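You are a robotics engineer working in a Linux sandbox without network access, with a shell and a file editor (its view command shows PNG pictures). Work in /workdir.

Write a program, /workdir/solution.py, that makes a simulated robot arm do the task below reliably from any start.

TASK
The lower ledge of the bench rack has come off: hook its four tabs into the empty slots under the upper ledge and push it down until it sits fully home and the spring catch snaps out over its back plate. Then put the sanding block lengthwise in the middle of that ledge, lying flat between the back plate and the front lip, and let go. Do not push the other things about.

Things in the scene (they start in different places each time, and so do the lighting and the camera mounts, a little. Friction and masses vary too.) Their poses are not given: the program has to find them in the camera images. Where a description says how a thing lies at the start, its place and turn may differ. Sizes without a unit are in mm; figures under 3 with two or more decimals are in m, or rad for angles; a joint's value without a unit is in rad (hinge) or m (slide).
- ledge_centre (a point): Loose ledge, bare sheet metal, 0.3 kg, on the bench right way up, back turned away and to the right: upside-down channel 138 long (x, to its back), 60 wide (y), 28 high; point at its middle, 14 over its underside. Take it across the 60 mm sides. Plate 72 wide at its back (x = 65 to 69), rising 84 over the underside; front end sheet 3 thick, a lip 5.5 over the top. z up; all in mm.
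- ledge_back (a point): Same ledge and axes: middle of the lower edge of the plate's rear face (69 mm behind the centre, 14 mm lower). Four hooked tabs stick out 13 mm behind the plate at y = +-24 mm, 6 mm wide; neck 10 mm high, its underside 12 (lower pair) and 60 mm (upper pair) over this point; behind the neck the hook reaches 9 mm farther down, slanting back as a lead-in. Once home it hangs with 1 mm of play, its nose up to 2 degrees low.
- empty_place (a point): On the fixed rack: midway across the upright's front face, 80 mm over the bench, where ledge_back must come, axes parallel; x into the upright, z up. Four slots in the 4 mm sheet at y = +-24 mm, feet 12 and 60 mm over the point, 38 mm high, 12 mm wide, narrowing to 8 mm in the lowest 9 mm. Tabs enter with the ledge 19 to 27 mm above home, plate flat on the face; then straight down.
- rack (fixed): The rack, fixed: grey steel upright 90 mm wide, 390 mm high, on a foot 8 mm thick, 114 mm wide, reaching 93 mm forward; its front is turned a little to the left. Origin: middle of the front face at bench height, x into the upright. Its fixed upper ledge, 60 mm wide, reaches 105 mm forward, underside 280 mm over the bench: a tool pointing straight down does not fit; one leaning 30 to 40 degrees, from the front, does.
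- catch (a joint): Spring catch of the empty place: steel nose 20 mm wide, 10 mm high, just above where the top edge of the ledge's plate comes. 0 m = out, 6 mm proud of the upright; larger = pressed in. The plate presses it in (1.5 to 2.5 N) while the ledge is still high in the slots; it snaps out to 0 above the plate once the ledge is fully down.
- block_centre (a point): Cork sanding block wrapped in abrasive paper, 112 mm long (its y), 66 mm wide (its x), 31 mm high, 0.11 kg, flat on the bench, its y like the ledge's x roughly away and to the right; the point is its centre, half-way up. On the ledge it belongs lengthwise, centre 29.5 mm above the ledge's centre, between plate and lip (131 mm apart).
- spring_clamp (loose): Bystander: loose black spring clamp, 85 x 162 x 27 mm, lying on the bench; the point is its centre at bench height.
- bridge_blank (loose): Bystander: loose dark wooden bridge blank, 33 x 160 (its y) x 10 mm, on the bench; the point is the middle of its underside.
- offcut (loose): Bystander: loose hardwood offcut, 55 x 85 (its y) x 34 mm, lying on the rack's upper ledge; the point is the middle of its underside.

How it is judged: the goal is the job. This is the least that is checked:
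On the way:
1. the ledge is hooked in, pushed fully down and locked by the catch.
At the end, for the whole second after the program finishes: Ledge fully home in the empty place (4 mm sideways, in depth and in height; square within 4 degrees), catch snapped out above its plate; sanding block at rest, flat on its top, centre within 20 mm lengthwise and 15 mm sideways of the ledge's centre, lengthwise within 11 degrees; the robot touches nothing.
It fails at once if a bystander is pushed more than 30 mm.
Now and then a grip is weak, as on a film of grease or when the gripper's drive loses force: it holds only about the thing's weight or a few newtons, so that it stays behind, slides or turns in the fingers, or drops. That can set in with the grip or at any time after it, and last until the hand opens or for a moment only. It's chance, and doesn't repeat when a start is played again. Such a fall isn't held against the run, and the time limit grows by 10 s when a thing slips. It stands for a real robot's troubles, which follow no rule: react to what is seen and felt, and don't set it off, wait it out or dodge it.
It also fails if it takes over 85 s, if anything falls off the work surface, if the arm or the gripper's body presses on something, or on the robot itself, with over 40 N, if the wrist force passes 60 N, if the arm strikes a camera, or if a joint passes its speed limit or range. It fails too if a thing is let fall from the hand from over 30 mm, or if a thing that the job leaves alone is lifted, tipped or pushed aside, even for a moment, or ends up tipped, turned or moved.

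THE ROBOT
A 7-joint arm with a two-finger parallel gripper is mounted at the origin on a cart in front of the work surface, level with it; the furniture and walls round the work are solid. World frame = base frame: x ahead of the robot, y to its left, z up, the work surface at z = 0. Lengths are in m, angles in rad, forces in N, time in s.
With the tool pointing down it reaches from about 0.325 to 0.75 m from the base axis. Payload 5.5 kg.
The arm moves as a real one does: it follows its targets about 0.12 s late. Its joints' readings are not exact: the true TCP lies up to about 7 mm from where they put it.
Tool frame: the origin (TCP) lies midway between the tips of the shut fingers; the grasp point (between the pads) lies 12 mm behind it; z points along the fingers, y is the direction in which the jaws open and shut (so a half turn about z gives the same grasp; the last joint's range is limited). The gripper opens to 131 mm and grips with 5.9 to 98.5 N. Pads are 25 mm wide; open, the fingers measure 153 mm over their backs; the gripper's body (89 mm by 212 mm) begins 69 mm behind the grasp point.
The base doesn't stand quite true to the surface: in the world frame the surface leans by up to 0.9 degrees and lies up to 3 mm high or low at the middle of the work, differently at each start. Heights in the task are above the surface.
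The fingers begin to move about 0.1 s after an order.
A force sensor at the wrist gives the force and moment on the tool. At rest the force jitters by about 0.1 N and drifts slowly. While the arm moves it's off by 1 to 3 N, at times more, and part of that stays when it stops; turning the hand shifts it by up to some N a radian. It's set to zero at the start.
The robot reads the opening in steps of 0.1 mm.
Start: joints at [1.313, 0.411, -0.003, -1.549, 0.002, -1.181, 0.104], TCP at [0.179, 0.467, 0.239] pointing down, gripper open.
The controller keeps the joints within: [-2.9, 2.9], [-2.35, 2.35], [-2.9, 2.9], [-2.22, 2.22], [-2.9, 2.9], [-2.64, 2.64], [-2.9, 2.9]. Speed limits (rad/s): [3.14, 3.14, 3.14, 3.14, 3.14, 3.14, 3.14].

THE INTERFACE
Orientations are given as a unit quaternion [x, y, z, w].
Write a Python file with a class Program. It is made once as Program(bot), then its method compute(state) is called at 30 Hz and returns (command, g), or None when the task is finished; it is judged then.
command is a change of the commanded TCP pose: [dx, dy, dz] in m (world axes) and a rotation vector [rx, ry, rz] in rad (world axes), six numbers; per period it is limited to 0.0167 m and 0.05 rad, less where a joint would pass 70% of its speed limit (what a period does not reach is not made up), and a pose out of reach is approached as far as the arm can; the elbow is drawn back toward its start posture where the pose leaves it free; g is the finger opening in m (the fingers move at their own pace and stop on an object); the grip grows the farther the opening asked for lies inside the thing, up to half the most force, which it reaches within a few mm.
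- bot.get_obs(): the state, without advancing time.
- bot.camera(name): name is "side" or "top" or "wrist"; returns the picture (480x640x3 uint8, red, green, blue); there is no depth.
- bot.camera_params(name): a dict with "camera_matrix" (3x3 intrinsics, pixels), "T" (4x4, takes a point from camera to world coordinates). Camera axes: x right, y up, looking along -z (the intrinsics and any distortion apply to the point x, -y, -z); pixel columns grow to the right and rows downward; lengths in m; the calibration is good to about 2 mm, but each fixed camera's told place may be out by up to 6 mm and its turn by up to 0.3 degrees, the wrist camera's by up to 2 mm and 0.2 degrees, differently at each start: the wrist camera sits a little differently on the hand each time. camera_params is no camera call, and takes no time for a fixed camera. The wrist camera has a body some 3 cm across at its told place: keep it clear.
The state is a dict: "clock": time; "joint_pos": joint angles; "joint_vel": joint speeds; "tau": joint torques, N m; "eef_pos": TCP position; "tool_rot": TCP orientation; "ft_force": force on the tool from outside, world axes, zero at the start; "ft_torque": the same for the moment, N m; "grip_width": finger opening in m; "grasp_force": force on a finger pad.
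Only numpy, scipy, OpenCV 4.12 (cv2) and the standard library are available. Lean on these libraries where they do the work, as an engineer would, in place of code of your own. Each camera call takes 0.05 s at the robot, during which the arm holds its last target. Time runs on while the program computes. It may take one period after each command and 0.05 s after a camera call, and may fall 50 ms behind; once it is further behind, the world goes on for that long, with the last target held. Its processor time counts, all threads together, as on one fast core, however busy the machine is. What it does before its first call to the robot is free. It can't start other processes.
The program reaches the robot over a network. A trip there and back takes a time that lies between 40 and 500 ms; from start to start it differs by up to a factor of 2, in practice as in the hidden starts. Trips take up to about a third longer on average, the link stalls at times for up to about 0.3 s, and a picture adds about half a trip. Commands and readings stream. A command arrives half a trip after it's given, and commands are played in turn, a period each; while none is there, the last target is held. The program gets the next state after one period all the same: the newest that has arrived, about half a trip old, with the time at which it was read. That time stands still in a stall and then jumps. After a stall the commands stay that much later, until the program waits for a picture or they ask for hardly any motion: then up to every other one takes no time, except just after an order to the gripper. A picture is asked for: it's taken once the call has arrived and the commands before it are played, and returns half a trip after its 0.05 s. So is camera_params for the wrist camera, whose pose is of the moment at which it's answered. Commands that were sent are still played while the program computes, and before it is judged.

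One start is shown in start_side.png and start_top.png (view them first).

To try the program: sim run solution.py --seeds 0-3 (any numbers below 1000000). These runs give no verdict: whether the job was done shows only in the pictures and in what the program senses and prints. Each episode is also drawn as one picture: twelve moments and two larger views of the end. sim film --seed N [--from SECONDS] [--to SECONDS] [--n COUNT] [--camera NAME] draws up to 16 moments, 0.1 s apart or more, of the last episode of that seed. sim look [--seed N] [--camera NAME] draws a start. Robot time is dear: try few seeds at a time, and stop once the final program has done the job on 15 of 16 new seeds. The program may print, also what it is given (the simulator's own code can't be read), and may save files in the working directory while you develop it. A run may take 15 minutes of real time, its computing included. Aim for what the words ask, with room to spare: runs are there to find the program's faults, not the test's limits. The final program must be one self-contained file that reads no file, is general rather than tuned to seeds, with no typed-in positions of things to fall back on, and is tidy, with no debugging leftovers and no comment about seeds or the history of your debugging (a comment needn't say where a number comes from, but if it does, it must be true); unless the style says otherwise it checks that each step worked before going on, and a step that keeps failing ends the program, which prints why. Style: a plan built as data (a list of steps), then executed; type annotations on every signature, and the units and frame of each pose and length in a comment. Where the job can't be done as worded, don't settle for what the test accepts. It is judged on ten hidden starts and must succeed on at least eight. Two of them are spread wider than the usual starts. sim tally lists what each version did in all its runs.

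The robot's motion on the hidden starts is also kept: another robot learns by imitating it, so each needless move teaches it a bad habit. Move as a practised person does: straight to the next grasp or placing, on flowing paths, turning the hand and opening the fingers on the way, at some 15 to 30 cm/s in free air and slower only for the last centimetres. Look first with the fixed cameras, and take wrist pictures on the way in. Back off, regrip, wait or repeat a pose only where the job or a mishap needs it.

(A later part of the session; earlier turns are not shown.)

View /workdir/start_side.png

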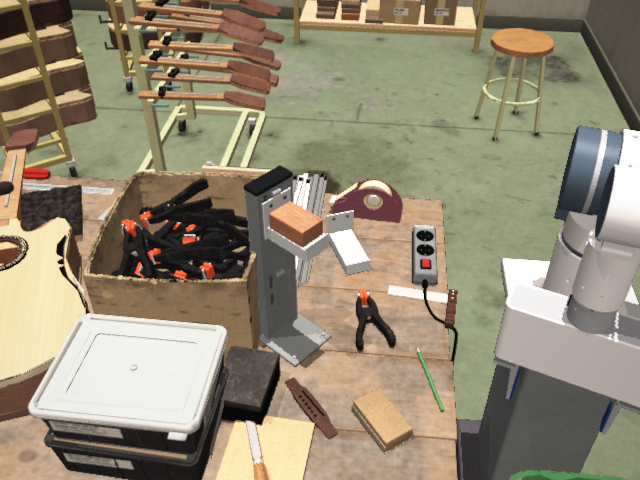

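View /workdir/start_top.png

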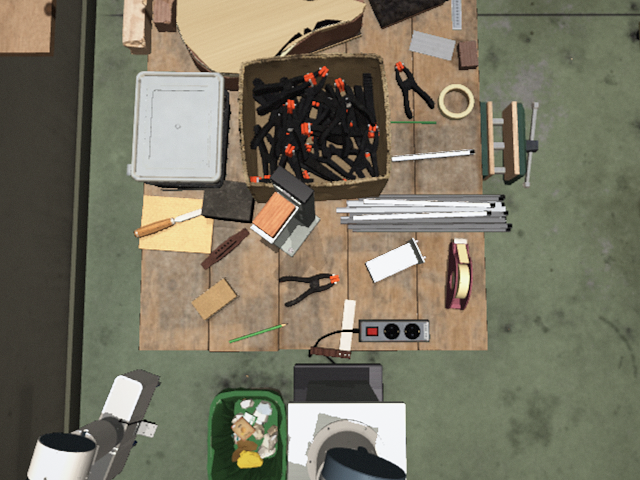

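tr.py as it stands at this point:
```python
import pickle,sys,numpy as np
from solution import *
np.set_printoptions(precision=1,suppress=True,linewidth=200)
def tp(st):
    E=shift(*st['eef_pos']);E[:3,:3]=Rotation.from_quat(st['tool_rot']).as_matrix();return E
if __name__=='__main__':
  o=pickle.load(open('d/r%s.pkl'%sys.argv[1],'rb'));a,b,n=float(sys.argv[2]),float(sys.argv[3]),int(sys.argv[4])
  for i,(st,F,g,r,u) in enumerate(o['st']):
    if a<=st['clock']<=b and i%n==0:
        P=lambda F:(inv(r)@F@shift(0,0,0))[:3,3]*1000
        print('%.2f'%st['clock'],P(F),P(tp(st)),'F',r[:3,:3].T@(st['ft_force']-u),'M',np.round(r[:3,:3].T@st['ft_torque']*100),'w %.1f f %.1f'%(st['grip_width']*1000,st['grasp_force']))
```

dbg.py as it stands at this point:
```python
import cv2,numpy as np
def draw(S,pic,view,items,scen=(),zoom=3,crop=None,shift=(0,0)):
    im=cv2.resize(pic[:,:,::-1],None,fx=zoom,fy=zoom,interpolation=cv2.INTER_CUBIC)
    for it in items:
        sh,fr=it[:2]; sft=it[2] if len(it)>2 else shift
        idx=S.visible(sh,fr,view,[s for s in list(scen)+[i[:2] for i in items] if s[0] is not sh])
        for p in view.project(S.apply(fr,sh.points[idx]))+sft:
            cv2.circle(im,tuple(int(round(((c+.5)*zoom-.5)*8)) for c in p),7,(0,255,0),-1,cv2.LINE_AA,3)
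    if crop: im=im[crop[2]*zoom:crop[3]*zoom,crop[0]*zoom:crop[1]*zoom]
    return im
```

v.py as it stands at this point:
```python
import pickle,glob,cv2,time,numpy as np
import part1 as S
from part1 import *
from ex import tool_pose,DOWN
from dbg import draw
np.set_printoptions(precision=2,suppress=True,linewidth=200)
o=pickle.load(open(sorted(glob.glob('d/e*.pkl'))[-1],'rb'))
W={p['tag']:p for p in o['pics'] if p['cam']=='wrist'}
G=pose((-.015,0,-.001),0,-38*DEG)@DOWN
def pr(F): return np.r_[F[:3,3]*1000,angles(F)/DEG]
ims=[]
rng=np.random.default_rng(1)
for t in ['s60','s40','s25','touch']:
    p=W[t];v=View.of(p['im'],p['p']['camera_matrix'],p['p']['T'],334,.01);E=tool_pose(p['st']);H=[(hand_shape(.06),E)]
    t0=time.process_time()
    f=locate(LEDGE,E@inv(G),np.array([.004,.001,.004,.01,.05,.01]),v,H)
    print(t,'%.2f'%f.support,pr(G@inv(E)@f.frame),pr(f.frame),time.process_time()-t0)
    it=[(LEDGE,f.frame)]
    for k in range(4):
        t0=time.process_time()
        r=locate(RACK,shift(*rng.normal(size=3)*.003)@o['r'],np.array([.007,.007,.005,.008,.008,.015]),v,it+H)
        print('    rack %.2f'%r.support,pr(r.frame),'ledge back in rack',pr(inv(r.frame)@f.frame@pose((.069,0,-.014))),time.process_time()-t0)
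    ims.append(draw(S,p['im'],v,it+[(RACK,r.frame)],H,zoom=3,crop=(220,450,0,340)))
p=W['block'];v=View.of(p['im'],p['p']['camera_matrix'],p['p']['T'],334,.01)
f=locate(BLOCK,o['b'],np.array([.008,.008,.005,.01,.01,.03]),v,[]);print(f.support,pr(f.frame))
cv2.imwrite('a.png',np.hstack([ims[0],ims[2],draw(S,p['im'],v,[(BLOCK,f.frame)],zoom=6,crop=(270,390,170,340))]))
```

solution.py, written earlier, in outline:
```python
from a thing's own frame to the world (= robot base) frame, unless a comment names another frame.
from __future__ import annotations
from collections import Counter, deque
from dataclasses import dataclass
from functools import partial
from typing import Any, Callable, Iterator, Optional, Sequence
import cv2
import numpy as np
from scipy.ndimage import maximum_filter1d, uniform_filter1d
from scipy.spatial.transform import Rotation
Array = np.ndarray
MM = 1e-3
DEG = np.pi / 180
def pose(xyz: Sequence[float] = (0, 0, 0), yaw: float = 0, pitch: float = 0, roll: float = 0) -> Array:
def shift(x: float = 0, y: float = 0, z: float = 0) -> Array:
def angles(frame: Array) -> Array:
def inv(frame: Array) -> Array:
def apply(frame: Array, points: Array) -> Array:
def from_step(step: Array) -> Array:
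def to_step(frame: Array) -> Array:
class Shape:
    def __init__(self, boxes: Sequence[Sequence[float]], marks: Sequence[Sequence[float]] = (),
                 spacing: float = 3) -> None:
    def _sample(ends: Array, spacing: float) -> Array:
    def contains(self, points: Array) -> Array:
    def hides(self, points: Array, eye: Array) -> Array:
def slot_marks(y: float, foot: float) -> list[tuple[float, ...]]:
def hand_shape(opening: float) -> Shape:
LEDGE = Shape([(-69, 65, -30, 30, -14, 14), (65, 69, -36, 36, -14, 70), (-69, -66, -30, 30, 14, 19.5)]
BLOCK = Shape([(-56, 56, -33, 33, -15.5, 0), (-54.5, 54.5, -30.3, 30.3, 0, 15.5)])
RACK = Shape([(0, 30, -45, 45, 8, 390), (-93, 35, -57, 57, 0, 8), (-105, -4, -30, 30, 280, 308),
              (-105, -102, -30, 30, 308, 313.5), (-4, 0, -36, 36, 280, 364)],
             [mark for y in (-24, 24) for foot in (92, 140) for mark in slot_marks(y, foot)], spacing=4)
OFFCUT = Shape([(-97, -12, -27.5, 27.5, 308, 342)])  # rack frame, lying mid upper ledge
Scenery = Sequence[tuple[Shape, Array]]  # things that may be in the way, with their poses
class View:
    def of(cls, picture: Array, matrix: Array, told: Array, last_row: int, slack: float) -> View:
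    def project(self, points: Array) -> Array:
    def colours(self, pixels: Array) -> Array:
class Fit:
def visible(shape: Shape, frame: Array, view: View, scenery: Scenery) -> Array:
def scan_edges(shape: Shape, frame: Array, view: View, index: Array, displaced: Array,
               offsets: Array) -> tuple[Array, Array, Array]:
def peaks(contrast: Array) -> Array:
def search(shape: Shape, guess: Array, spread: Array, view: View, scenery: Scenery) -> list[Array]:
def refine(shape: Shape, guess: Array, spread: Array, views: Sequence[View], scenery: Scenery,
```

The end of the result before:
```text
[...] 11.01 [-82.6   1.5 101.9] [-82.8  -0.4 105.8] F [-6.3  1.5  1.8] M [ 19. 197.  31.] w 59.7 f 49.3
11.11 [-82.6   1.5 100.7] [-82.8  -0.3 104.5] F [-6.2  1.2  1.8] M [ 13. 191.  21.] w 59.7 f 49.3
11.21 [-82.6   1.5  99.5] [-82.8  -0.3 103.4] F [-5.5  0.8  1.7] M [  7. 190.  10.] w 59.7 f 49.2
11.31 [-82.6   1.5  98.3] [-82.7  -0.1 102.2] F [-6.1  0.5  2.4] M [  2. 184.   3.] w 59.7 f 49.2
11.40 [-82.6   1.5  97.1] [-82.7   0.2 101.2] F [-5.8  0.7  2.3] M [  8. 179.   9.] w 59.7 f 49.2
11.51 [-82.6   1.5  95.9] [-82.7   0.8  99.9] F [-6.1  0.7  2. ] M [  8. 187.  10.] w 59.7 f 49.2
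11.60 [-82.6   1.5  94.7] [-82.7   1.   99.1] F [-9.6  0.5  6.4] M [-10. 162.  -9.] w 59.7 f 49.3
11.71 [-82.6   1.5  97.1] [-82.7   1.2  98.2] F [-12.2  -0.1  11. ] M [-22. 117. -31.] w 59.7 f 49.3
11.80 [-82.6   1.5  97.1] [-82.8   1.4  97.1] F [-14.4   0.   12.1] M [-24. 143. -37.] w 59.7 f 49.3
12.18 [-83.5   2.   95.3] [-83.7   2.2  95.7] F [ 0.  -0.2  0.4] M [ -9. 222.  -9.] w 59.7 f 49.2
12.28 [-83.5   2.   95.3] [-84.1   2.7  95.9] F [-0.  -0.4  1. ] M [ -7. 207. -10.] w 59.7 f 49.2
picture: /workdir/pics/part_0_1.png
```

```bash
cd /workdir; cat > show.py <<'E'
import pickle,sys,numpy as np,cv2
import solution as S
from solution import *
from tr import tp
from dbg import draw
def load(n): return pickle.load(open('d/r%s.pkl'%n,'rb'))
def wv(o,p): return View.of(p['im'],o['lenses']['wrist']['camera_matrix'],tp(p['st'])@o['mount'],334,.01)
def pr(F): return np.r_[F[:3,3]*1000,angles(F)/DEG]
E
cat > v.py <<'E'
from show import *
o=load(37720);W=[p for p in o['pics'] if p['cam']=='wrist'];ims=[]
for k in (1,2,4):
    p=W[k];v=wv(o,p);H=[(hand_shape(.06),tp(p['st']))];rack=W[2]['rack']
    if k==4:H+=[(BLOCK,tp(p['st'])@inv(p['b'][1]))]
    f=locate(LEDGE,tp(p['st'])@inv(W[2]['l'][1]) if k<3 else rack@HOME,spread(4,2,4,1,3,1),v,H+[(RACK,rack)])
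    r=locate(RACK,rack,spread(3,3,3,.3,.3,.5),v,H+[(LEDGE,f.frame)])
    print(r.support,pr(inv(rack)@r.frame),f.support,pr(inv(r.frame)@f.frame@PLATE_FOOT),p['st']['joint_vel']*100)
    ims.append(draw(S,p['im'],v,[(RACK,r.frame),(LEDGE,f.frame)],H,zoom=3,crop=(210,430,0,340)))
cv2.imwrite('a.png',np.hstack(ims))
cv2.imwrite('b.png',np.hstack([cv2.resize(W[2]['im'][20:140,230:410,::-1],None,fx=6,fy=6,interpolation=cv2.INTER_CUBIC),cv2.resize(W[4]['im'][20:140,230:410,::-1],None,fx=6,fy=6,interpolation=cv2.INTER_CUBIC)]))
E
python3 v.py; python3 tr.py 37720 11.5 12.8 1;python3 tr.py 37720 20.3 21.5 2
```

View /workdir/a.png

View /workdir/b.png

```text
0.7033057990678685 [ 0.1 -0.2  0.   0.  -0.  -0.1] 0.8852579394907326 [-59.1   0.9  97.3  -1.1   3.5   0.6] [ 2.3  2.7 -1.8  2.8  5.3  1.1 -4.9]
0.736950416123931 [-0.6  0.6  1.5 -0.3 -0.  -0.2] 0.9019333239680365 [ 0.9 -0.7 81.4  0.2 -1.2  0.1] [ 1.6 -0.1 -0.8 -0.2  1.2 -1.  -1. ]
0.8133789330427673 [-1.2 -1.8  0.6 -0.8  0.4 -0.3] 0.8847873097942847 [ 0.5  0.7 80.8  0.5 -2.2  0.2] [-0.3 -0.   0.  -1.  -0.5  0.4  0.4]
11.51 [-82.6   1.5  95.9] [-82.7   0.8  99.9] F [-6.1  0.7  2. ] M [  8. 187.  10.] w 59.7 f 49.2
11.54 [-82.6   1.5  95.5] [-82.7   0.9  99.5] F [-6.   0.7  2. ] M [  8. 184.  12.] w 59.7 f 49.3
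11.57 [-82.6   1.5  95.1] [-82.7   1.   99.3] F [-8.7  0.6  5.1] M [ -4. 175.  -4.] w 59.7 f 49.3
11.60 [-82.6   1.5  94.7] [-82.7   1.   99.1] F [-9.6  0.5  6.4] M [-10. 162.  -9.] w 59.7 f 49.3
11.64 [-82.6   1.5  94.3] [-82.7   1.1  98.8] F [-11.8   0.4   9. ] M [-16. 143. -20.] w 59.7 f 49.3
11.68 [-82.6   1.5  93.9] [-82.7   1.2  98.5] F [-13.3  -0.1  11. ] M [-20. 125. -28.] w 59.7 f 49.3
11.71 [-82.6   1.5  97.1] [-82.7   1.2  98.2] F [-12.2  -0.1  11. ] M [-22. 117. -31.] w 59.7 f 49.3
11.73 [-82.6   1.5  97.1] [-82.8   1.2  98. ] F [-13.    0.1  11.1] M [-21. 130. -32.] w 59.7 f 49.3
11.77 [-82.6   1.5  97.1] [-82.8   1.3  97.5] F [-13.5   0.1  11.3] M [-21. 140. -33.] w 59.7 f 49.3
11.80 [-82.6   1.5  97.1] [-82.8   1.4  97.1] F [-14.4   0.   12.1] M [-24. 143. -37.] w 59.7 f 49.3
11.83 [-83.5   2.   95.3] [-82.8   1.4  96.8] F [-13.5  -0.   15.7] M [-25. 142. -42.] w 59.7 f 49.3
12.15 [-83.5   2.   95.3] [-83.6   2.   95.5] F [ 0.  -0.1 -0.3] M [ -7. 235.  -7.] w 59.7 f 49.2
12.18 [-83.5   2.   95.3] [-83.7   2.2  95.7] F [ 0.  -0.2  0.4] M [ -9. 222.  -9.] w 59.7 f 49.2
12.21 [-83.5   2.   95.3] [-83.8   2.3  95.7] F [ 0.2 -0.3  0.6] M [ -6. 211.  -8.] w 59.7 f 49.2
12.24 [-83.5   2.   95.3] [-83.9   2.5  95.8] F [ 0.1 -0.2  0.5] M [ -6. 211.  -9.] w 59.7 f 49.2
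12.28 [-83.5   2.   95.3] [-84.1   2.7  95.9] F [-0.  -0.4  1. ] M [ -7. 207. -10.] w 59.7 f 49.2
12.31 [-83.5   2.   95.3] [-84.2   2.8  95.9] F [ 0.2 -0.3  1. ] M [ -8. 203. -10.] w 59.7 f 49.2
12.34 [-83.5   2.   95.3] [-84.3   3.   95.9] F [ 0.1 -0.3  0.8] M [ -6. 206.  -8.] w 59.7 f 49.2
12.38 [-83.5   2.   95.3] [-84.3   3.3  96.2] F [ 0.7 -0.1  4.3] M [-7. 99.  0.] w 60.7 f 0.0
12.42 [-83.5   2.   95.3] [-83.9   3.8  97.3] F [1.9 0.2 6.7] M [-0. 75.  2.] w 66.3 f 0.0
12.45 [-83.6   2.   95.4] [-83.7   4.1  97.8] F [2.  0.1 6.4] M [-2. 75.  0.] w 72.3 f 0.0
12.48 [-83.8   2.   95.7] [-83.7   4.2  98. ] F [ 2.1 -0.1  6.1] M [-2. 77.  1.] w 76.2 f 0.0
12.52 [-84.3   2.   96.2] [-83.9   4.3  97.9] F [ 1.9 -0.1  5.8] M [-2. 80.  1.] w 78.1 f 0.0
12.55 [-85.1   2.   97.2] [-84.    4.3  98. ] F [ 1.9 -0.2  6. ] M [-2. 78.  1.] w 79.1 f 0.0
12.57 [-86.4   2.   98.5] [-84.1   4.4  97.9] F [1.8 0.  6. ] M [-2. 80.  1.] w 79.5 f 0.0
12.61 [-88.    2.  100.4] [-84.2   4.4  97.9] F [ 1.8 -0.2  5.9] M [-3. 79.  1.] w 79.7 f 0.0
12.64 [-90.1   2.  102.8] [-84.3   4.4  97.8] F [ 1.7 -0.3  6.1] M [-3. 79.  0.] w 79.9 f 0.0
12.68 [-92.6   2.  105.6] [-84.4   4.4  97.8] F [ 1.7 -0.2  6.1] M [-2. 80.  1.] w 80.2 f 0.0
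12.71 [-95.5   2.  108.8] [-84.5   4.4  97.7] F [ 1.9 -0.1  6.3] M [-1. 78.  1.] w 83.0 f 0.0
12.75 [-98.5   2.  112.2] [-84.8   4.3  97.7] F [2.2 0.1 6.1] M [-2. 76.  0.] w 84.7 f 0.0
12.78 [-101.8    2.   115.9] [-85.2   4.2  97.6] F [2.  0.3 5.7] M [-3. 80.  0.] w 85.3 f 0.0
20.33 [-87.    1.6 123. ] [-87.9   5.1 129.3] F [ 0.1 -0.1 -0.1] M [ -2. 101.   1.] w 63.8 f 49.1
20.40 [-87.    1.6 122.2] [-87.9   5.7 127.6] F [ 0.1  0.2 -0.4] M [ -3. 101.   1.] w 63.8 f 49.1
20.48 [-87.    1.6 121.4] [-87.6   6.3 126.6] F [0.1 0.2 0.1] M [-3. 99.  0.] w 63.8 f 49.1
20.53 [-87.    1.6 120.6] [-87.4   6.5 126. ] F [ 0.2  0.7 -0.1] M [ 4. 95.  5.] w 63.8 f 49.1
20.61 [-87.    1.6 119.8] [-87.3   4.9 124.8] F [-0.2  0.5  0.1] M [ -4. 100.   0.] w 63.8 f 49.1
20.67 [-86.9   1.6 119. ] [-87.2   3.7 123.9] F [0.1 0.3 0.1] M [-4. 98. -1.] w 63.8 f 49.1
20.73 [-86.9   1.6 118.2] [-87.1   2.7 122.9] F [-0.2  0.1 -0.1] M [-1. 99.  1.] w 63.8 f 49.1
20.80 [-86.9   1.6 117.4] [-86.9   2.  122.2] F [-0.5  0.2  1.8] M [-3. 64.  4.] w 63.8 f 49.1
20.88 [-87.    1.6 120.2] [-86.5   1.6 121.7] F [-0.8  0.4  4.3] M [-2. 20. 10.] w 63.8 f 49.1
20.94 [-87.    1.6 120.2] [-86.3   1.3 121.2] F [-1.5  0.6  6.9] M [ -2. -27.  12.] w 63.8 f 49.1
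21.01 [-87.    1.6 120.2] [-86.1   1.2 120.7] F [-1.6  1.1  8.9] M [  0. -61.  16.] w 63.8 f 49.1
21.07 [-87.    1.6 120.2] [-86.    1.2 120. ] F [-1.9  1.4  9. ] M [  1. -66.  18.] w 63.8 f 49.2
21.14 [-87.    1.6 120.2] [-86.    1.2 119.9] F [-1.6  1.1  7.5] M [  1. -36.  15.] w 63.8 f 49.2
21.20 [-87.    1.6 120.2] [-86.3   0.7 119.4] F [-0.9  0.6  0.9] M [ 2. 82.  3.] w 67.6 f 0.0
21.27 [-87.1   1.6 120.4] [-86.2  -0.5 119.3] F [-0.4  0.1  1.3] M [-3. 76. -2.] w 79.4 f 0.0
21.33 [-87.9   1.6 121.4] [-86.4  -0.8 119.2] F [-0.3  0.4  1.6] M [-1. 76. -1.] w 84.4 f 0.0
21.40 [-90.2   1.6 124.3] [-86.7  -0.8 119.2] F [-0.1  0.1  1. ] M [-2. 76. -0.] w 85.6 f 0.0
21.48 [-94.3   1.6 129.7] [-86.7  -0.5 119.8] F [-0.   0.2  1.4] M [-2. 75. -0.] w 85.9 f 0.0
```

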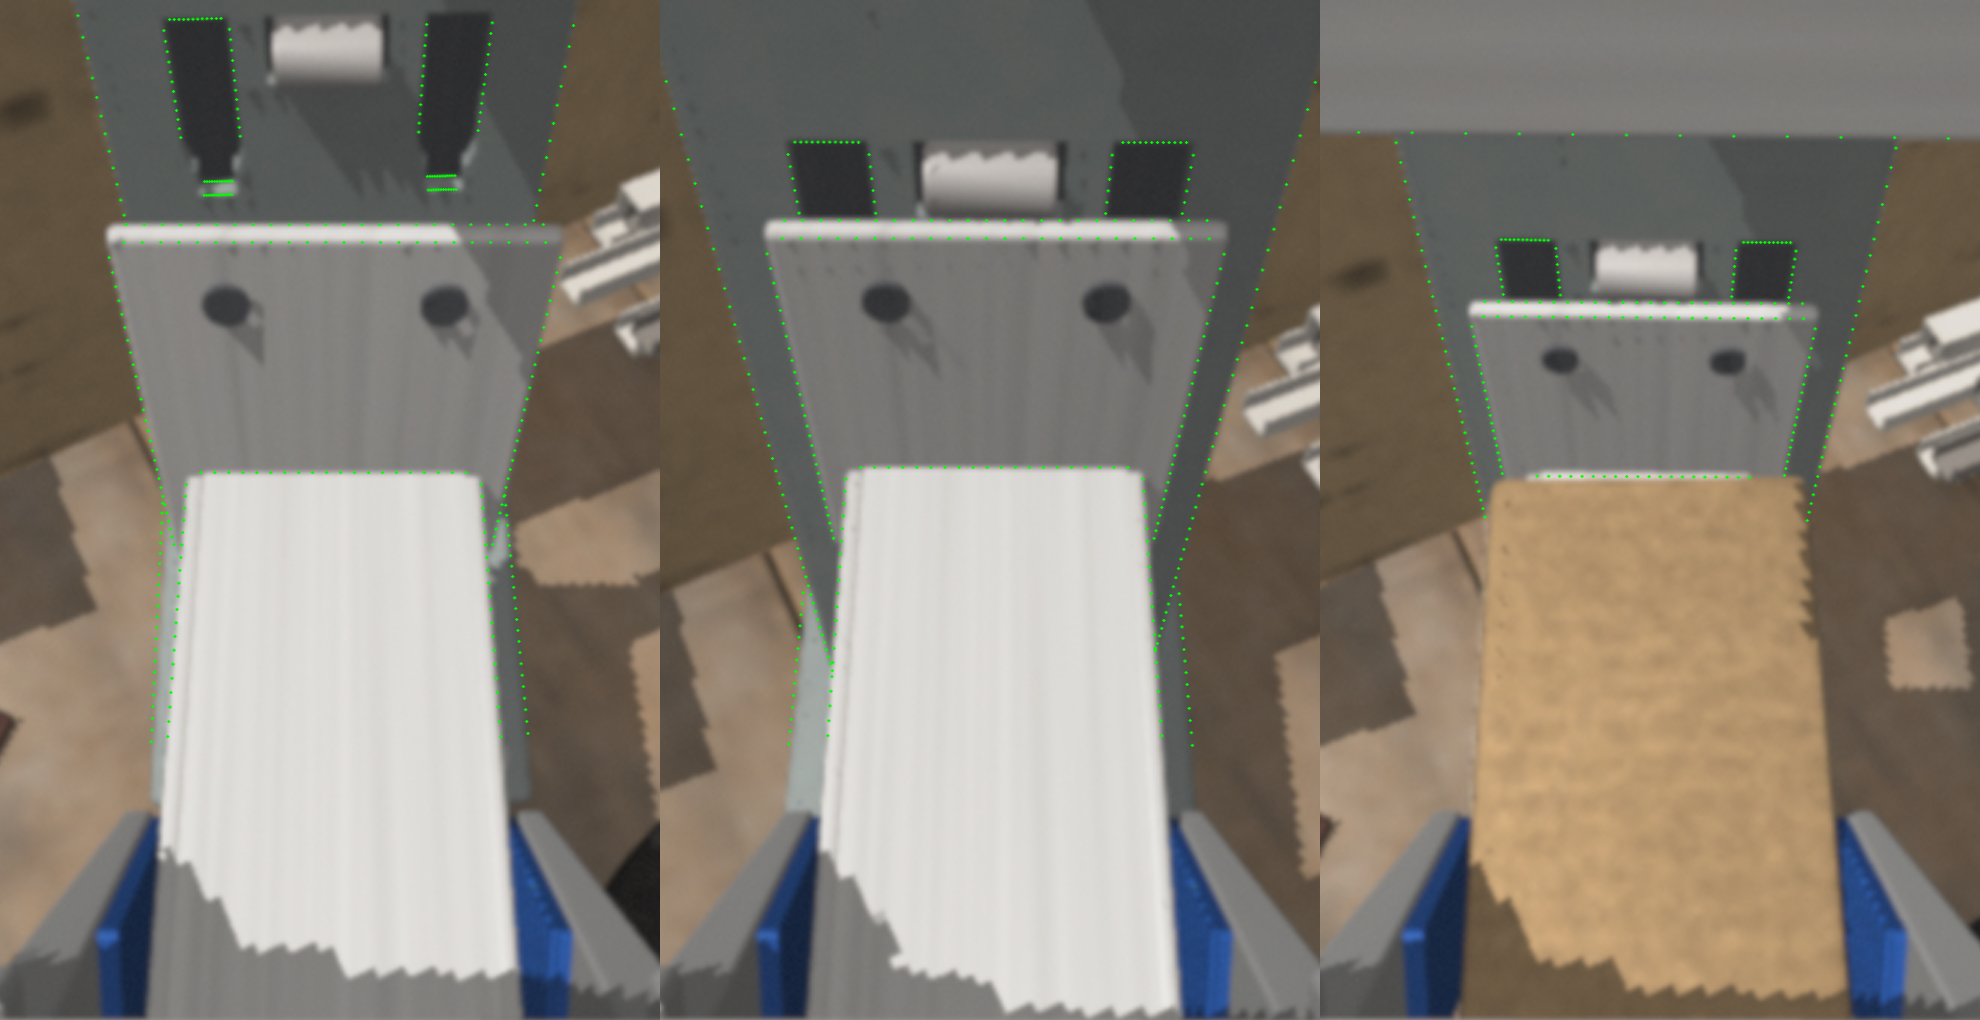

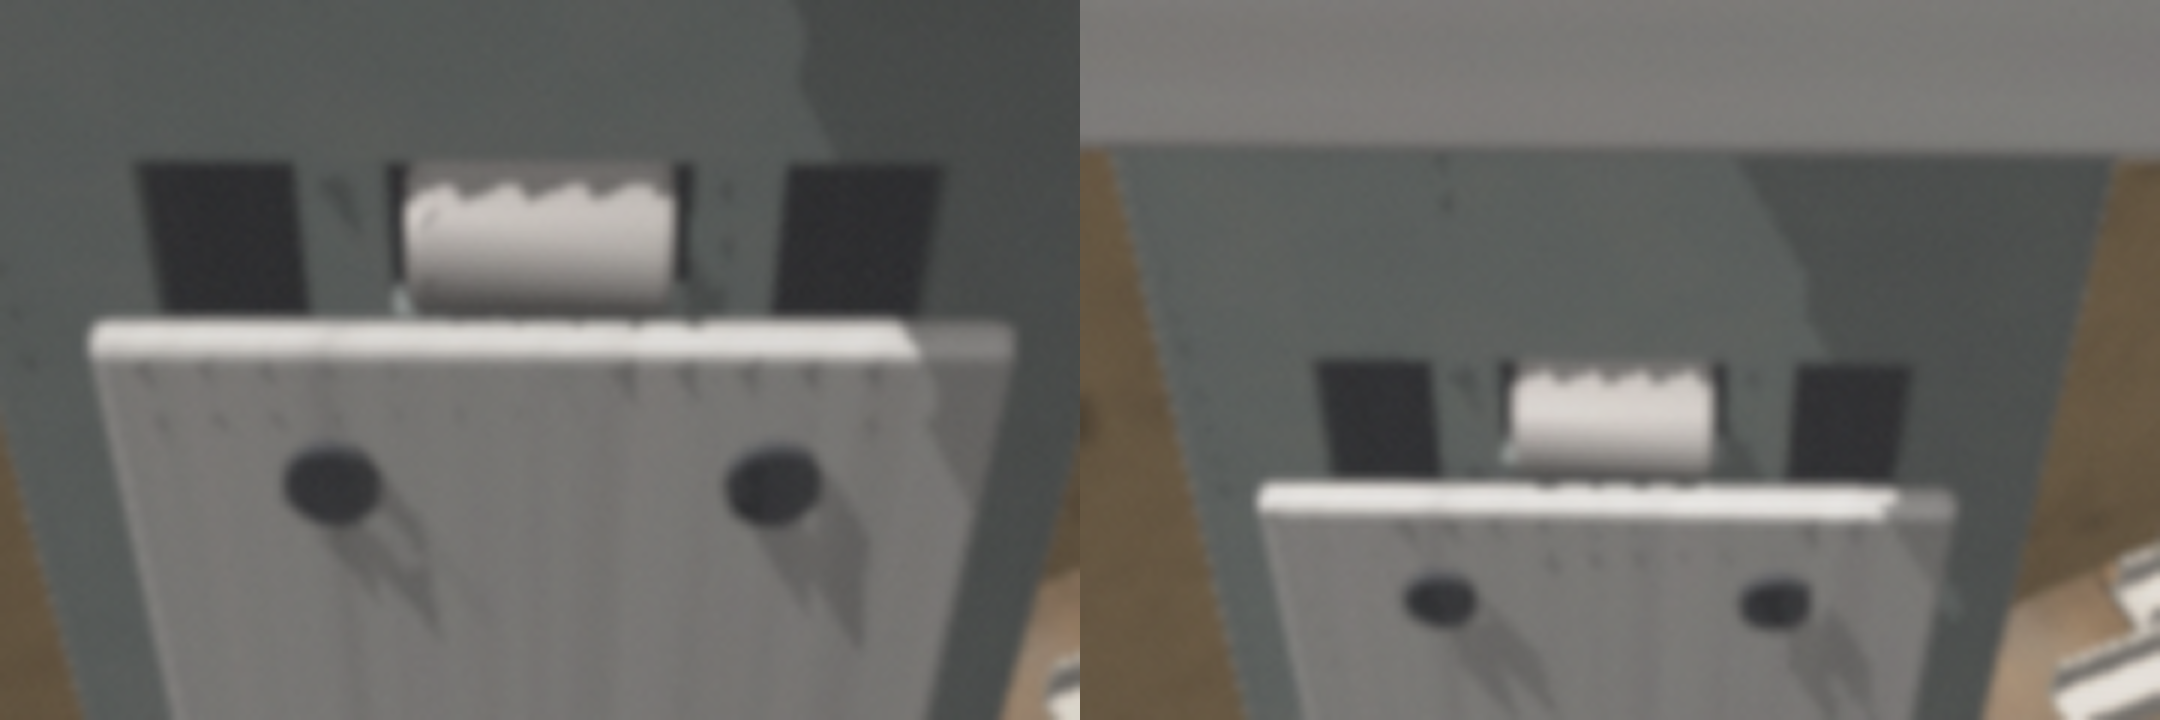

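```bash
cd /workdir; python3 tr.py 37720 4.7 7.5 2; cat > v.py <<'E'
from show import *
import glob
o=pickle.load(open(sorted(glob.glob('d/p*.pkl'))[0],'rb'))
V=[View.of(o[c],o[c+'_p']['camera_matrix'],o[c+'_p']['T'],476,2) for c in('top','side')]
def ray(v,uv): 
    d=v.frame[:3,:3]@np.r_[(np.array(uv)-v.matrix[:2,2])/v.matrix[0,0],1];return v.frame[:3,3],d/np.linalg.norm(d)
def tri(a,b):
    A=0;B=0
    for v,uv in zip(V,[(170+(a[0]+.5)/4.5-.5,150+(a[1]+.5)/4.5-.5),(200+(b[0]+.5)/4-.5,150+(b[1]+.5)/4-.5)]):
        p,d=ray(v,uv);M=np.eye(3)-np.outer(d,d);A=A+M;B=B+M@p
    return np.linalg.solve(A,B)*1000
print('switch',tri((930,757),(862,403)),'socket',tri((1107,753),(857,292)),'clamp',tri((712,485),(572,565)),'pencil',tri((292,815),(941,990)),'blackblock',tri((380,278),(291,788)),tri((157,250),(225,1003)),'bars',tri((760,215),(330,520)))
E
python3 v.py
```

```text
4.70 [-288.9  125.1   11.6] [-287.5  124.    27.2] F [-0.  -0.8  0.7] M [34. 65. -1.] w 80.0 f 0.0
4.77 [-288.9  125.1   11.3] [-287.5  123.7   22. ] F [-0.1  0.1 -0. ] M [36. 65.  0.] w 80.0 f 0.0
4.83 [-288.9  125.1   11.3] [-287.4  123.4   17.8] F [-0.2  0.2  0.1] M [36. 66. -1.] w 80.0 f 0.0
4.91 [-288.9  125.1   11.3] [-287.3  123.    14.5] F [-0.3 -0.5 -0.2] M [35. 66. -1.] w 80.0 f 0.0
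4.97 [-288.9  125.1   11.3] [-287.2  122.9   13. ] F [-0.5 -0.5 -0. ] M [34. 64. -1.] w 80.0 f 0.0
5.03 [-288.9  125.1   11.3] [-286.9  122.6   12. ] F [-0.6  0.   0.1] M [36. 62.  0.] w 80.0 f 0.0
5.10 [-288.9  125.1   11.3] [-286.8  121.6   10.5] F [ 0.  -0.5 -0.3] M [35. 65. -2.] w 80.0 f 0.0
5.17 [-288.9  125.1   11.3] [-286.8  120.8    9.3] F [-0.4 -0.6 -0.2] M [35. 67. -2.] w 74.9 f 0.0
5.24 [-288.9  125.1   11.3] [-286.8  121.1    9.5] F [-0.5 -0.4  0.1] M [35. 66. -2.] w 62.0 f 0.0
5.30 [-288.9  125.1   11.4] [-287.2  121.9    9.9] F [-0.4 -0.3 -2.9] M [ 58. 110.  -1.] w 59.7 f 49.2
5.38 [-288.9  125.1   12.2] [-287.6  122.6   10.3] F [-0.9 -0.2 -3.4] M [ 66. 123.  -2.] w 59.7 f 49.2
5.44 [-288.9  125.1   14.9] [-287.4  123.2   10.9] F [-0.7  0.8 -1.8] M [53. 96. -9.] w 59.7 f 49.3
5.51 [-288.9  125.3   21. ] [-287.2  123.5   11.3] F [-0.9 -0.7 -2.1] M [ 49. 104.  -5.] w 59.7 f 49.3
5.57 [-288.9  125.5   31.6] [-287.2  123.6   11.5] F [-0.6 -0.2 -2.4] M [ 55. 102.   2.] w 59.7 f 49.3
5.64 [-288.8  125.7   46. ] [-287.2  123.3   12.2] F [-0.5  0.1 -2.7] M [ 57. 102.   3.] w 59.7 f 49.3
5.71 [-287.9  125.2   62. ] [-287.3  122.7   13.9] F [ 0.2 -0.2 -3.1] M [ 60. 106.   3.] w 59.7 f 49.2
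5.78 [-285.1  123.    76.2] [-287.5  122.1   18.1] F [-0.4 -0.8 -4.3] M [ 70. 135.  -3.] w 59.7 f 49.2
5.83 [-279.6  118.4   86.4] [-287.6  121.8   25.2] F [-0.7 -0.3 -5.4] M [ 72. 140.  -7.] w 59.7 f 49.3
5.91 [-271.4  111.4   92.5] [-287.3  122.4   39.8] F [ 0.  -1.4 -4.1] M [ 69. 133.  -4.] w 59.7 f 49.3
5.97 [-261.3  102.6   95.6] [-286.6  123.4   55.7] F [-1.1  0.4 -3.2] M [ 69. 118.   0.] w 59.7 f 49.3
6.04 [-250.5   93.1   97.6] [-285.6  123.6   70.1] F [-1.7  1.2 -1.3] M [ 68. 113.   4.] w 59.7 f 49.3
6.11 [-239.5   83.5   99.4] [-282.8  119.8   81.2] F [-2.2  0.5 -1.9] M [ 63. 129.  -3.] w 59.7 f 49.2
6.17 [-228.5   74.   101.2] [-276.3  114.7   88.2] F [-1.5  1.  -2.1] M [ 70. 127.   2.] w 59.7 f 49.2
6.23 [-217.6   64.4  102.9] [-266.4  106.8   93.7] F [-0.5  0.1 -2.3] M [ 57. 120.   2.] w 59.7 f 49.2
6.30 [-206.6   54.8  104.7] [-256.    97.3   96.6] F [ 0.2 -0.  -3.2] M [ 53. 128.  -1.] w 59.7 f 49.2
6.38 [-195.6   45.2  106.5] [-243.9   86.3   98.9] F [-1.   0.2 -3.7] M [ 45. 131.  -2.] w 59.7 f 49.2
6.43 [-184.7   35.7  108.3] [-234.3   77.9  100.5] F [-0.1 -0.2 -3.8] M [ 41. 134.  -3.] w 59.7 f 49.2
6.50 [-173.7   26.1  110.1] [-223.3   68.6  102.4] F [-0.1 -0.7 -3.1] M [ 35. 133.  -1.] w 59.7 f 49.2
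6.58 [-163.4   17.1  111.8] [-210.9   58.1  104.5] F [ 0.2 -0.2 -4.4] M [ 30. 135.  -2.] w 59.7 f 49.2
6.63 [-154.6    9.4  113.2] [-201.3   50.   106.1] F [-0.7 -1.4 -3.5] M [ 24. 136.  -2.] w 59.7 f 49.2
6.70 [-148.5    4.1  114.2] [-190.3   40.7  108. ] F [-0.2  0.5 -4.3] M [ 20. 136.  -1.] w 59.7 f 49.2
6.78 [-145.2    1.2  114.8] [-178.1   30.3  110. ] F [ 0.   0.4 -3.7] M [ 13. 135.  -2.] w 59.7 f 49.2
6.84 [-144.     0.2  115. ] [-167.9   21.2  111.8] F [ 1.1 -0.3 -3.4] M [  4. 134.  -5.] w 59.7 f 49.2
6.90 [-143.8    0.   115. ] [-160.1   14.3  114.4] F [-0.  -1.7 -3.3] M [ -6. 136.  -9.] w 59.7 f 49.2
6.97 [-143.8    0.   115. ] [-152.6    8.2  117.2] F [ 1.  -1.1 -2.4] M [ -6. 121.  -4.] w 59.7 f 49.2
7.03 [-143.8    0.   115. ] [-147.8    3.3  118. ] F [ 0.4 -1.6 -3.1] M [-17. 127. -14.] w 59.7 f 49.3
7.10 [-143.8    0.   115. ] [-145.3    1.5  118.2] F [ 0.1 -1.5 -3.1] M [-15. 131.  -9.] w 59.7 f 49.2
7.17 [-141.2    3.8  116.6] [-142.9    9.5  119. ] F [-0.   1.3  0.7] M [  8. 133.  10.] w 59.7 f 49.2
switch [343.8 -59.7  54.7] socket [ 343.6 -164.8   53.4] clamp [508.3  66.   34.5] pencil [314.6 324.7  16.1] blackblock [636.8 261.7  65.1] [652.6 393.2  69.6] bars [660.7  33.3  29.8]
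```

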